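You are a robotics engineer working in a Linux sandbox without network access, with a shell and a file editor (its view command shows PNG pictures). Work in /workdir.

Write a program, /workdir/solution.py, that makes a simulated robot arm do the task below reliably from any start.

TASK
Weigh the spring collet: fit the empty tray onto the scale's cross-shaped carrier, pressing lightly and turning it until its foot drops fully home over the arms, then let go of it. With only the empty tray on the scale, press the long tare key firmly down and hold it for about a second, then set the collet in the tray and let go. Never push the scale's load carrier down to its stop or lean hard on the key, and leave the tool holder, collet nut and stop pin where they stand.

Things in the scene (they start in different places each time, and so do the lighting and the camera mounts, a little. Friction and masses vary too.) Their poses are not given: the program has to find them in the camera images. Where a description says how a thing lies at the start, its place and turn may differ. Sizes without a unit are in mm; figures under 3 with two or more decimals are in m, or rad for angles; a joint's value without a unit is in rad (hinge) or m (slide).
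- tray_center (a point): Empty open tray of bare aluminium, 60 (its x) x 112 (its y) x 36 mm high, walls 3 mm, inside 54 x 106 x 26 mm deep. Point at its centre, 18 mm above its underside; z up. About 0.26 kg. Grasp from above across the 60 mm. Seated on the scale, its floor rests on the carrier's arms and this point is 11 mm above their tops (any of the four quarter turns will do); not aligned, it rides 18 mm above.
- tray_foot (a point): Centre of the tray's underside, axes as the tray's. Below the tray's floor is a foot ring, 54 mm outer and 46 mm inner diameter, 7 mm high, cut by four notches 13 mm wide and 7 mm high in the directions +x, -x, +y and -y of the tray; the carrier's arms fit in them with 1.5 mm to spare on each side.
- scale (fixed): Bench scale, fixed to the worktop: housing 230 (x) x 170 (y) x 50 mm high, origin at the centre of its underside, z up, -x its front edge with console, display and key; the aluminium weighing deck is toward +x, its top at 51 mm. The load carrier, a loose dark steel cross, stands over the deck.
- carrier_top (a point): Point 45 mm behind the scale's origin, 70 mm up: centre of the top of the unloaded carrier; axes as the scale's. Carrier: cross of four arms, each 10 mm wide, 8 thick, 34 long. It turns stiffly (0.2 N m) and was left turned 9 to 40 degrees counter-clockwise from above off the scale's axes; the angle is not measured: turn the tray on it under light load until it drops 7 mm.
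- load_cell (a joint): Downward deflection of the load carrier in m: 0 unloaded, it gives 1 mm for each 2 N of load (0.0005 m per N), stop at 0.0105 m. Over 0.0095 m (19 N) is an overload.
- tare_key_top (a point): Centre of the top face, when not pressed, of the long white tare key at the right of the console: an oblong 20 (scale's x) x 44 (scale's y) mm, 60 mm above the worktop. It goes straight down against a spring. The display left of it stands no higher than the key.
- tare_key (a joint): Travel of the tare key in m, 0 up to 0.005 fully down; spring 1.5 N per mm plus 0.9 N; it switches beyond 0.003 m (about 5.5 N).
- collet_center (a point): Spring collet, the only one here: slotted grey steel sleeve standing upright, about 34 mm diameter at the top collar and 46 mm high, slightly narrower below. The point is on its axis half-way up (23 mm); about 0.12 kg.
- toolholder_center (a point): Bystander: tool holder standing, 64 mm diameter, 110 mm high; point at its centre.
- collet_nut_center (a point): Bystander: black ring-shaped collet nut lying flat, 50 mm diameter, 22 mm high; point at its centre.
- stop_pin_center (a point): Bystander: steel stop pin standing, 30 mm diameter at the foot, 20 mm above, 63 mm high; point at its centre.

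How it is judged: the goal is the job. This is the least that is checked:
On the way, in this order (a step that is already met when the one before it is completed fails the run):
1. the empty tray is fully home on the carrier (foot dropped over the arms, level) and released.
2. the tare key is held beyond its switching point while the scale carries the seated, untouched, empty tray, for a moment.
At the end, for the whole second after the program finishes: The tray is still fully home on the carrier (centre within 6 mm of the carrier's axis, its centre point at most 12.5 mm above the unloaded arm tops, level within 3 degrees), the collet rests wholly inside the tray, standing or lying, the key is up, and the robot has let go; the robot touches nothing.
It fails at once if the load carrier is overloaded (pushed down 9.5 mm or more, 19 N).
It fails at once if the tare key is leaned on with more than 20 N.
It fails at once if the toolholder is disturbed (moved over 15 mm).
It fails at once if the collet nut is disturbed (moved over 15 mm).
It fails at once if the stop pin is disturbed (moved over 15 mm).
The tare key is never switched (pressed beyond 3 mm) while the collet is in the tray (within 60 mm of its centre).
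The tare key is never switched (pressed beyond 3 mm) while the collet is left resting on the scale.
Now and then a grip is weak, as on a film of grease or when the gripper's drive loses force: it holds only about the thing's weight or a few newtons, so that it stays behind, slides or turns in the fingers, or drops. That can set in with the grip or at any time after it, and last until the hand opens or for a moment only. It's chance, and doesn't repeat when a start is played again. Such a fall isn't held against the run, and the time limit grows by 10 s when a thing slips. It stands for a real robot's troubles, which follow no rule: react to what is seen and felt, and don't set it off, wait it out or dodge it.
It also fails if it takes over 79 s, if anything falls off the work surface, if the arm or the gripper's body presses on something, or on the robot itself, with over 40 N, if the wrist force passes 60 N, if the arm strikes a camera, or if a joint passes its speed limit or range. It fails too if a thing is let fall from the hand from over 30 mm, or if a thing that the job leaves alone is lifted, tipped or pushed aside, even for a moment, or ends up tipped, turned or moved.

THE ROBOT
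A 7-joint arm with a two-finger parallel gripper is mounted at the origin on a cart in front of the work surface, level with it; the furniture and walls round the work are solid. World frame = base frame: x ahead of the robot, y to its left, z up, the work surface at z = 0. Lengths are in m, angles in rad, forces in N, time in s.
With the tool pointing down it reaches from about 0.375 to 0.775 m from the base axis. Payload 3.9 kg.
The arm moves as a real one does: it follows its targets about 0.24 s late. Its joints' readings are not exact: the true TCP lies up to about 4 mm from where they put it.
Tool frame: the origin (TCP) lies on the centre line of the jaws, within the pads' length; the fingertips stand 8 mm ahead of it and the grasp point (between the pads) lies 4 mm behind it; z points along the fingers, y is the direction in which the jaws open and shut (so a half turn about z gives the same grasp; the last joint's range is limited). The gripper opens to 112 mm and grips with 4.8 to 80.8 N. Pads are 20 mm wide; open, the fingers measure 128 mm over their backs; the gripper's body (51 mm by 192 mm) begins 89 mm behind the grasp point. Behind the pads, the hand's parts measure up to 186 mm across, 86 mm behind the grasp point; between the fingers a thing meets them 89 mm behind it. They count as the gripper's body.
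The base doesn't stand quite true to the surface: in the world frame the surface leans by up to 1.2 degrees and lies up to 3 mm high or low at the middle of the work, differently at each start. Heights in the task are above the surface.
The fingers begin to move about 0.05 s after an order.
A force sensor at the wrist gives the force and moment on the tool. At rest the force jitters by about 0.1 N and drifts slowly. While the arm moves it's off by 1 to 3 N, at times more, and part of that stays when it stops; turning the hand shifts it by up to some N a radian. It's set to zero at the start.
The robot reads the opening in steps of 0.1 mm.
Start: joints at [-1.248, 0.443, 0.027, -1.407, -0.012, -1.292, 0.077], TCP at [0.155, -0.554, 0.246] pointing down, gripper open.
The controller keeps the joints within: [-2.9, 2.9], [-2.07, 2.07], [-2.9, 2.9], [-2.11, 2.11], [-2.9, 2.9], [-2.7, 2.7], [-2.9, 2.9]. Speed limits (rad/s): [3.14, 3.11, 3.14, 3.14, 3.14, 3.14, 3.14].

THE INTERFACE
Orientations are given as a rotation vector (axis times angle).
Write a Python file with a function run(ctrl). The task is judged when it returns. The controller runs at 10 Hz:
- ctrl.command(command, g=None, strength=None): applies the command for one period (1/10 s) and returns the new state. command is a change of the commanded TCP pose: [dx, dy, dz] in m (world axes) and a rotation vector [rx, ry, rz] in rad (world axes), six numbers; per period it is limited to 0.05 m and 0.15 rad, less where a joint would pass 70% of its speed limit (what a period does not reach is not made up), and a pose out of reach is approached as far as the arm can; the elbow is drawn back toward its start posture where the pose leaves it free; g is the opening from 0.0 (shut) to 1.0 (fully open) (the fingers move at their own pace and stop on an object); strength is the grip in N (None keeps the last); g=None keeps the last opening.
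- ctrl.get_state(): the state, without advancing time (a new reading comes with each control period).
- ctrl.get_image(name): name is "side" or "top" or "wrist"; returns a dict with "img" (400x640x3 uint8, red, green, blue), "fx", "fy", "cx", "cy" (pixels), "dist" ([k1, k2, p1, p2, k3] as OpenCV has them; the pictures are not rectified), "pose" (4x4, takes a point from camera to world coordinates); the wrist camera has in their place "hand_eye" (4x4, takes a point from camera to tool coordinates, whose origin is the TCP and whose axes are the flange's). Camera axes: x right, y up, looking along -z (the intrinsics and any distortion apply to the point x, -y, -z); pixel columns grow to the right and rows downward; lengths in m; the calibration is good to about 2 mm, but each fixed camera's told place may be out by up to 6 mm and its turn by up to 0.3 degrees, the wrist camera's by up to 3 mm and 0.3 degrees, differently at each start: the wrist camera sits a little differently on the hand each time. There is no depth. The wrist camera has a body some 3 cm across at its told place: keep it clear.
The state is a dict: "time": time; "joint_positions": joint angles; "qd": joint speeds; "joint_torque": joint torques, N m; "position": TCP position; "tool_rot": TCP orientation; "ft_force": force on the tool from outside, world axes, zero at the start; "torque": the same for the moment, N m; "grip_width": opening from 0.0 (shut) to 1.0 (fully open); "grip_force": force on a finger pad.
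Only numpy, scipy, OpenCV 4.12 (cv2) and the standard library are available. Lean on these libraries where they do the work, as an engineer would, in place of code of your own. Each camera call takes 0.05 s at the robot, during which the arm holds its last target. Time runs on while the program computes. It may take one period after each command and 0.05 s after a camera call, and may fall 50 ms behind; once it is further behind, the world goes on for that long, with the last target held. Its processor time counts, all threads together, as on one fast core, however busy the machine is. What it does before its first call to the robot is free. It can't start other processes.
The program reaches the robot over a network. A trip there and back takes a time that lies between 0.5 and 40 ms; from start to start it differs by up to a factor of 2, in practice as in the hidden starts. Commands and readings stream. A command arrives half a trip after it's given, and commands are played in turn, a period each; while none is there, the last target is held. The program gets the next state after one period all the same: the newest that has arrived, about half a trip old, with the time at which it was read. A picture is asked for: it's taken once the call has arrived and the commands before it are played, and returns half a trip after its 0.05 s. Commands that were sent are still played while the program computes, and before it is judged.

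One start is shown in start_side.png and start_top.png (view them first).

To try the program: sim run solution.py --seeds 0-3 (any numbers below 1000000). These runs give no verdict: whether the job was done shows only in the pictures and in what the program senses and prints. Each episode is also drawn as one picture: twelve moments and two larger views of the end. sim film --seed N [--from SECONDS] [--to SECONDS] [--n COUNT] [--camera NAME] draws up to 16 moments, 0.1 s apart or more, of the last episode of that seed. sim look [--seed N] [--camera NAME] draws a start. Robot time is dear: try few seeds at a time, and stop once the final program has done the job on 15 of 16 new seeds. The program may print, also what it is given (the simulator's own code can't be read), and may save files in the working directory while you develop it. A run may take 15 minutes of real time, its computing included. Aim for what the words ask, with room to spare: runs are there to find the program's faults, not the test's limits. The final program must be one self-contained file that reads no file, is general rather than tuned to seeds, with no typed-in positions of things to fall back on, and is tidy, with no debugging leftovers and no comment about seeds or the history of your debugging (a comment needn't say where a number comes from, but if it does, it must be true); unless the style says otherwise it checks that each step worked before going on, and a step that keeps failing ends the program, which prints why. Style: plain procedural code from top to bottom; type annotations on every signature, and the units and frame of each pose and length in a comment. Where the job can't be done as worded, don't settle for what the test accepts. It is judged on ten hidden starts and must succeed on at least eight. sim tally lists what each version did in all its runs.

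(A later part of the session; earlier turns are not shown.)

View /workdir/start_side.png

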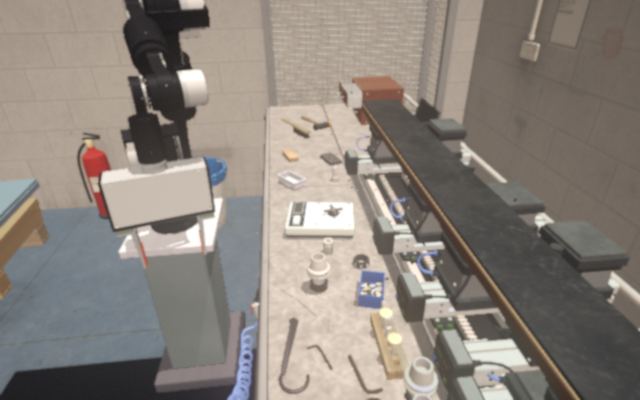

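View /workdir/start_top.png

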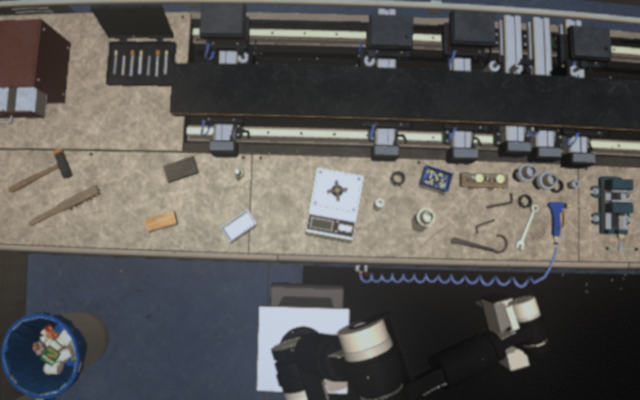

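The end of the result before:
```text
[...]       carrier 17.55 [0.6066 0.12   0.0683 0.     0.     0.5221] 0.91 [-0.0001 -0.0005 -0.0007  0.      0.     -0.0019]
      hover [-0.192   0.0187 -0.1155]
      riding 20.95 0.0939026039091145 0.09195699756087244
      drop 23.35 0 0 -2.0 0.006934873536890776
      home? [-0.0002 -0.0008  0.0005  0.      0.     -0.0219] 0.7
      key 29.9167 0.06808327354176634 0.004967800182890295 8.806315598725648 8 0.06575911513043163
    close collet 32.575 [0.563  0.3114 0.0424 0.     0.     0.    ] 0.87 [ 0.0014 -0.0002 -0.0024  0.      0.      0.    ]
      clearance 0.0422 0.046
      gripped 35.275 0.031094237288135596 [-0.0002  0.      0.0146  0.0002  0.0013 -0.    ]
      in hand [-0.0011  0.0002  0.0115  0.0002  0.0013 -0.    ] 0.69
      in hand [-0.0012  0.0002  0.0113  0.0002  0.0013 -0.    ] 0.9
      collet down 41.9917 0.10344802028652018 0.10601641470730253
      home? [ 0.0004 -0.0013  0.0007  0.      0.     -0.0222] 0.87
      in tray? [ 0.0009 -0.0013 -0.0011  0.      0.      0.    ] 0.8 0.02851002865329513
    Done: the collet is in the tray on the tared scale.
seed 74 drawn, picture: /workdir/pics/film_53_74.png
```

```bash
cd /workdir && cat > fin.sh <<'E'
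#!/bin/bash
cd /workdir
for s in "$@"; do sim run solution.py --seeds $s > d/fin_$s.txt 2>&1 & done; wait
for s in "$@"; do grep -v -E '^1 run|printed:' d/fin_$s.txt; done
E
cat > ends.py <<'E'
import sys,re,cv2,numpy as np
o=[]
for s in sys.argv[1:]:
    p=re.search(r'picture: (\S+)',open(f'd/fin_{s}.txt').read()).group(1)
    x=cv2.imread(p)[675:1030,:600].copy();cv2.putText(x,s,(480,30),0,1,(0,255,255),2);o.append(x)
o+=[0*o[0]]*(-len(o)%2)
cv2.imwrite('m.png',np.vstack([np.hstack(o[i:i+2]) for i in range(0,len(o),2)]))
E
chmod +x fin.sh; ./fin.sh 100 101 102 103; ./fin.sh 104 105 106 107; python3 ends.py 100 101 102 103 104 105 106 107
```

View /workdir/m.png

```text
seed 100: ran (47.08 s, 2.03 s of it while the program computed)
  peaks (forces smoothed over 0.04 s; joint_speed as a share of its limit): {'wrist_N': 15.36, 'joint_speed': 0.34}
    Done: the collet is in the tray on the tared scale.
seed 100 drawn, picture: /workdir/pics/film_54_100.png
seed 101: ran (46.43 s, 1.99 s of it while the program computed)
  peaks (forces smoothed over 0.04 s; joint_speed as a share of its limit): {'wrist_N': 19.01, 'joint_speed': 0.45}
    Done: the collet is in the tray on the tared scale.
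seed 101 drawn, picture: /workdir/pics/film_55_101.png
seed 102: ran (45.4 s, 2.16 s of it while the program computed)
  peaks (forces smoothed over 0.04 s; joint_speed as a share of its limit): {'wrist_N': 16.59, 'joint_speed': 0.34}
    Done: the collet is in the tray on the tared scale.
seed 102 drawn, picture: /workdir/pics/film_56_102.png
seed 103: ran (44.44 s, 2.1 s of it while the program computed)
  peaks (forces smoothed over 0.04 s; joint_speed as a share of its limit): {'wrist_N': 14.89, 'joint_speed': 0.39}
    Done: the collet is in the tray on the tared scale.
seed 103 drawn, picture: /workdir/pics/film_57_103.png
seed 104: ran (45.96 s, 1.93 s of it while the program computed)
  peaks (forces smoothed over 0.04 s; joint_speed as a share of its limit): {'wrist_N': 17.31, 'joint_speed': 0.33}
    Done: the collet is in the tray on the tared scale.
seed 104 drawn, picture: /workdir/pics/film_58_104.png
seed 105: ran (53.59 s, 1.93 s of it while the program computed)
  peaks (forces smoothed over 0.04 s; joint_speed as a share of its limit): {'wrist_N': 15.79, 'joint_speed': 0.43}
    The grip is weak, or the thing did not come up with the hand.
    Done: the collet is in the tray on the tared scale.
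seed 105 drawn, picture: /workdir/pics/film_61_105.png
seed 106: ran (46.7 s, 1.97 s of it while the program computed)
  peaks (forces smoothed over 0.04 s; joint_speed as a share of its limit): {'wrist_N': 8.62, 'joint_speed': 0.43}
    Done: the collet is in the tray on the tared scale.
seed 106 drawn, picture: /workdir/pics/film_59_106.png
seed 107: ran (48.47 s, 2.02 s of it while the program computed)
  peaks (forces smoothed over 0.04 s; joint_speed as a share of its limit): {'wrist_N': 16.28, 'joint_speed': 0.46}
    Done: the collet is in the tray on the tared scale.
seed 107 drawn, picture: /workdir/pics/film_60_107.png
```

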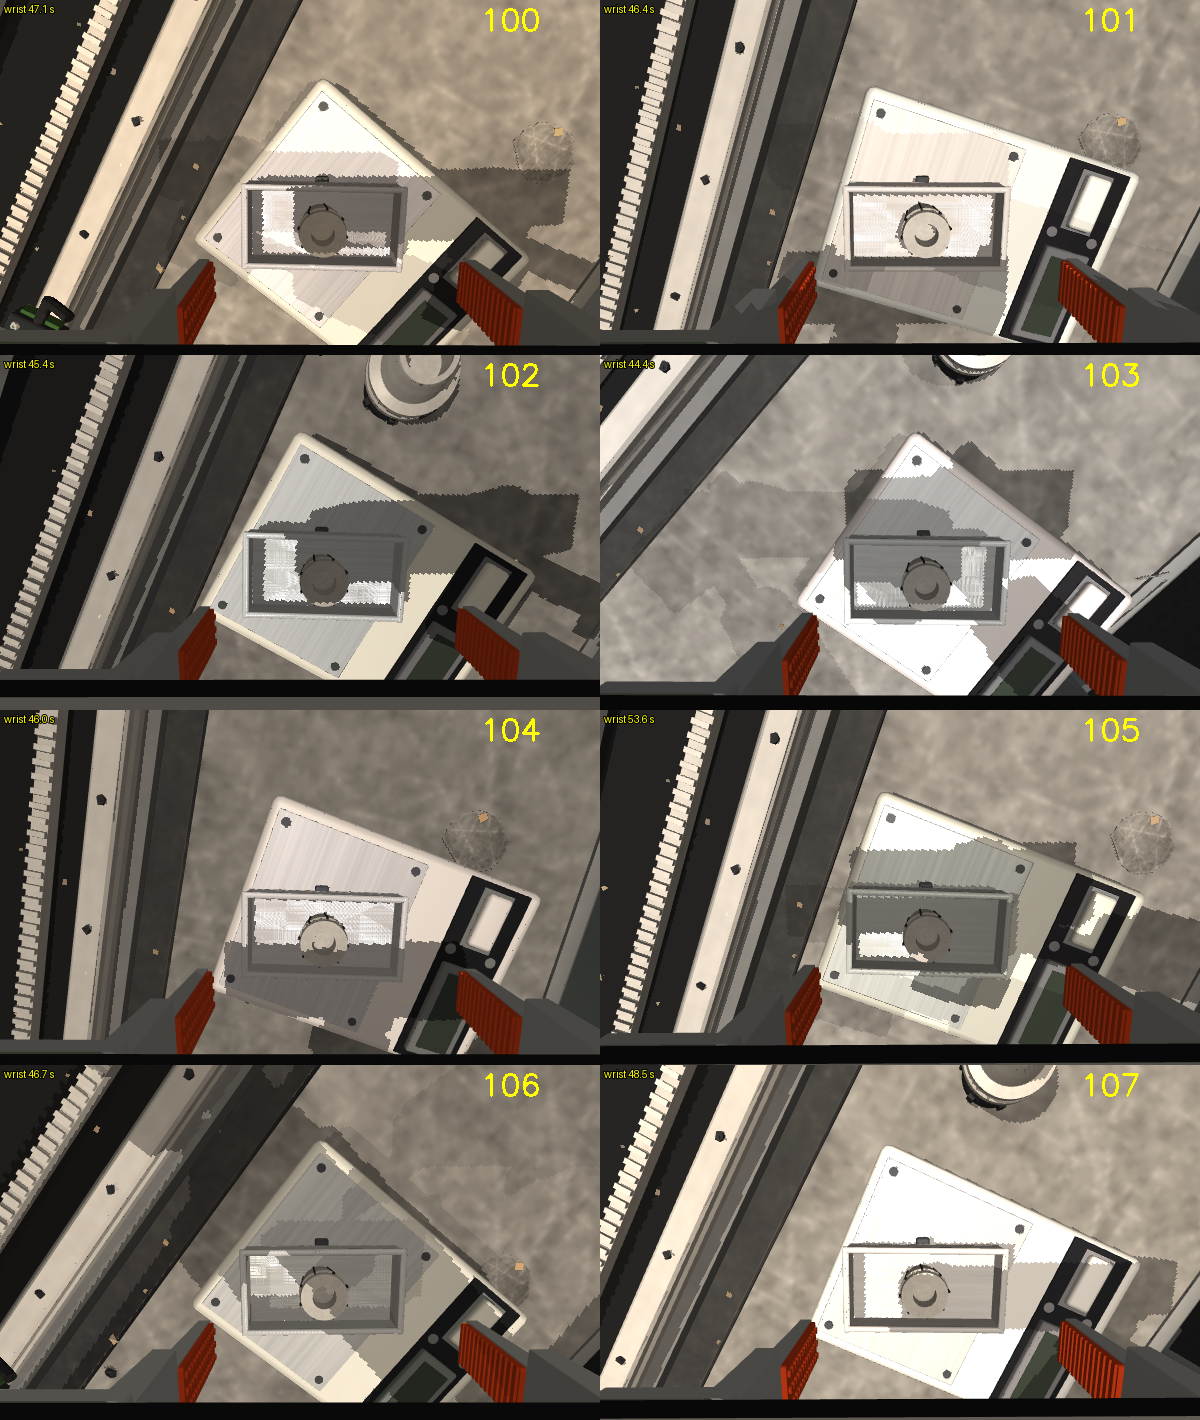

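```bash
cd /workdir && ./fin.sh 108 109 110 111; ./fin.sh 112 113 114 115; python3 ends.py 108 109 110 111 112 113 114 115; sim tally | tail -22
```

View /workdir/m.png

```text
seed 108: ran (47.54 s, 2.01 s of it while the program computed)
  peaks (forces smoothed over 0.04 s; joint_speed as a share of its limit): {'wrist_N': 17.52, 'joint_speed': 0.47}
    Done: the collet is in the tray on the tared scale.
seed 108 drawn, picture: /workdir/pics/film_64_108.png
seed 109: ran (45.11 s, 2.17 s of it while the program computed)
  peaks (forces smoothed over 0.04 s; joint_speed as a share of its limit): {'wrist_N': 8.5, 'joint_speed': 0.44}
    Done: the collet is in the tray on the tared scale.
seed 109 drawn, picture: /workdir/pics/film_62_109.png
seed 110: ran (45.07 s, 2.02 s of it while the program computed)
  peaks (forces smoothed over 0.04 s; joint_speed as a share of its limit): {'wrist_N': 17.14, 'joint_speed': 0.35}
    Done: the collet is in the tray on the tared scale.
seed 110 drawn, picture: /workdir/pics/film_63_110.png
seed 111: ran (46.08 s, 2.03 s of it while the program computed)
  peaks (forces smoothed over 0.04 s; joint_speed as a share of its limit): {'wrist_N': 16.23, 'joint_speed': 0.45}
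    Done: the collet is in the tray on the tared scale.
seed 111 drawn, picture: /workdir/pics/film_65_111.png
seed 112: ran (47.05 s, 2.02 s of it while the program computed)
  peaks (forces smoothed over 0.04 s; joint_speed as a share of its limit): {'wrist_N': 17.44, 'joint_speed': 0.4}
    Done: the collet is in the tray on the tared scale.
seed 112 drawn, picture: /workdir/pics/film_67_112.png
seed 113: ran (45.68 s, 2.14 s of it while the program computed)
  peaks (forces smoothed over 0.04 s; joint_speed as a share of its limit): {'wrist_N': 15.2, 'joint_speed': 0.4}
    Done: the collet is in the tray on the tared scale.
seed 113 drawn, picture: /workdir/pics/film_66_113.png
seed 114: ran (46.29 s, 2.05 s of it while the program computed)
  peaks (forces smoothed over 0.04 s; joint_speed as a share of its limit): {'wrist_N': 8.27, 'joint_speed': 0.42}
    Done: the collet is in the tray on the tared scale.
seed 114 drawn, picture: /workdir/pics/film_68_114.png
seed 115: ran (54.33 s, 2.07 s of it while the program computed)
  peaks (forces smoothed over 0.04 s; joint_speed as a share of its limit): {'wrist_N': 8.55, 'joint_speed': 0.55}
    The grip is weak, or the thing did not come up with the hand.
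    Done: the collet is in the tray on the tared scale.
seed 115 drawn, picture: /workdir/pics/film_69_115.png
versions 1-33: 42 runs
version 34, dev_66.py: 1 runs, on seeds 66; peak wrist force 29 N, highest fall 4 mm, largest shift of a thing to be left alone 0 mm
version 35, dev_65.py: 1 runs, on seeds 65; peak wrist force 8 N, highest fall 50 mm, largest shift of a thing to be left alone 0 mm
version 36, dev_67.py: 1 runs, on seeds 67; peak wrist force 12 N, highest fall 15 mm, largest shift of a thing to be left alone 0 mm
version 37, dev_68.py: 1 runs, on seeds 68; peak wrist force 15 N, highest fall 3 mm, largest shift of a thing to be left alone 0 mm
version 38, dev_66.py: 1 runs, on seeds 66; peak wrist force 16 N, highest fall 4 mm, largest shift of a thing to be left alone 0 mm
version 39, dev_69.py: 1 runs, on seeds 69; peak wrist force 9 N, highest fall 99 mm, largest shift of a thing to be left alone 0 mm
version 40, dev_70.py: 1 runs, on seeds 70; peak wrist force 12 N, highest fall 5 mm, largest shift of a thing to be left alone 0 mm
version 41, dev_71.py: 1 runs, on seeds 71; peak wrist force 18 N, highest fall 0 mm, largest shift of a thing to be left alone 0 mm
version 42, dev_72.py: 1 runs, on seeds 72; peak wrist force 16 N, highest fall 0 mm, largest shift of a thing to be left alone 0 mm
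version 43, dev_73.py: 1 runs, on seeds 73; peak wrist force 15 N, highest fall 0 mm, largest shift of a thing to be left alone 0 mm
version 44, dev_74.py: 1 runs, on seeds 74; peak wrist force 12 N, highest fall 0 mm, largest shift of a thing to be left alone 0 mm
version 45, solution.py as it stands: 16 runs, on seeds 100-115; peak wrist force 19 N, highest fall 0 mm, largest shift of a thing to be left alone 0 mm
```

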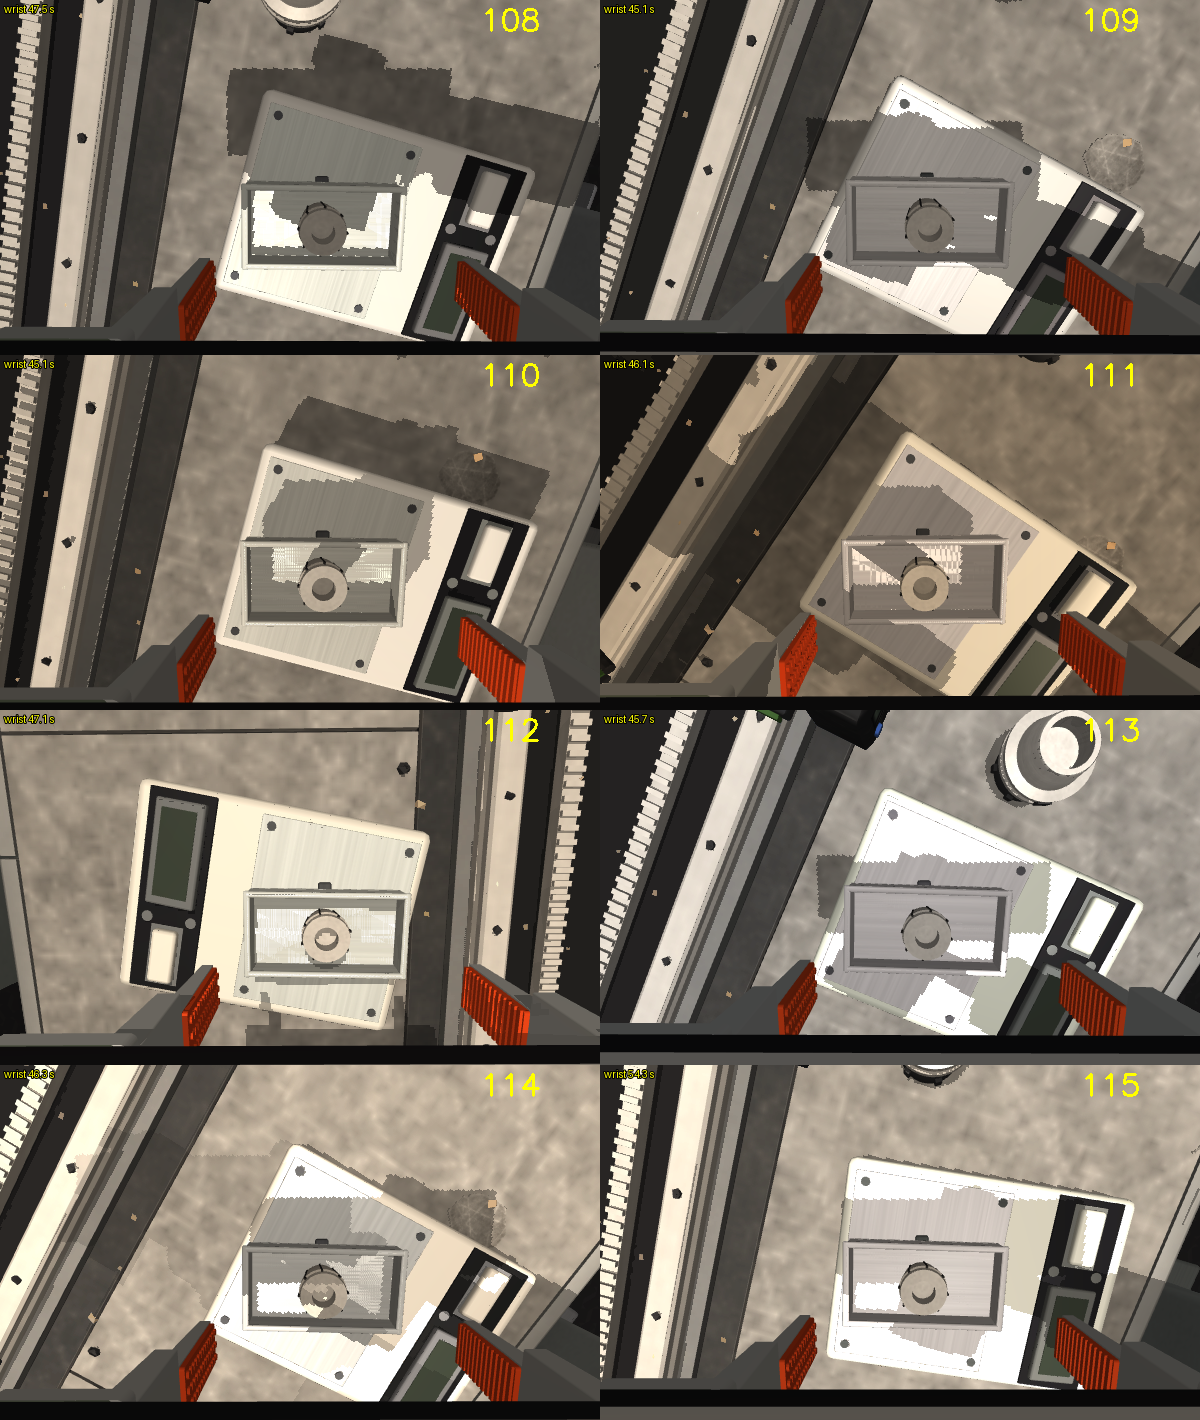

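```bash
cd /workdir && grep -n -i -E 'DBG|seed|pickle|open\(|TODO' solution.py; grep -n 'print(' solution.py; grep -n '^import\|^from' solution.py; sim tally | tail -1
```

```text
160:def footprint(model: np.ndarray, pose: np.ndarray) -> np.ndarray:
634:        taken.append(footprint(outline, pose))
650:    obstacles = [(footprint(outline, pose), pose[2] + top) for outline, pose, top in solids]
651:    bystanders = [footprint(disc(0.070), pose) for pose in (holder, nut, pin)]
662:    return inside([footprint(HOUSING_OUTLINE, scene.scale)], place)
770:        print("The fingers met something on the way down.")
778:        print("The jaws did not close on the thing's width.")
788:        print("The grip is weak, or the thing did not come up with the hand.")
892:        print("The tray has slipped down onto the scale.")
925:        print("The tray has tipped or slid far in the fingers, or the carrier is not to be seen.")
955:            print("The tray is not where it was last seen.")
963:            print("The tray may hang askew in the fingers.")
969:                scene.obstacles.append((footprint(TRAY_OUTLINE, scene.tray), scene.tray[2]))
971:            print("The tray did not stay centred on the carrier.")
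973:        print("The tray is not home.")
975:            print("It fell from the fingers.")
1012:        print("The key was not felt to stay down.")
1046:    taken = scene.bystanders + [footprint(TRAY_OUTLINE, scene.tray)]
1087:        print("The collet was not felt to meet the tray's floor.")
1107:            print("The collet is not where it was last seen.")
1122:        print("The collet is not in the tray.")
1140:        print("Done: the collet is in the tray on the tared scale.")
1142:        print(f"Stopped: {error}.")
12:from dataclasses import dataclass
13:from typing import Any, Callable, NamedTuple, Optional, Sequence
15:import cv2
16:import numpy as np
17:from scipy.optimize import least_squares
18:from scipy.spatial.transform import Rotation
version 45, solution.py as it stands: 16 runs, on seeds 100-115; peak wrist force 19 N, highest fall 0 mm, largest shift of a thing to be left alone 0 mm
```

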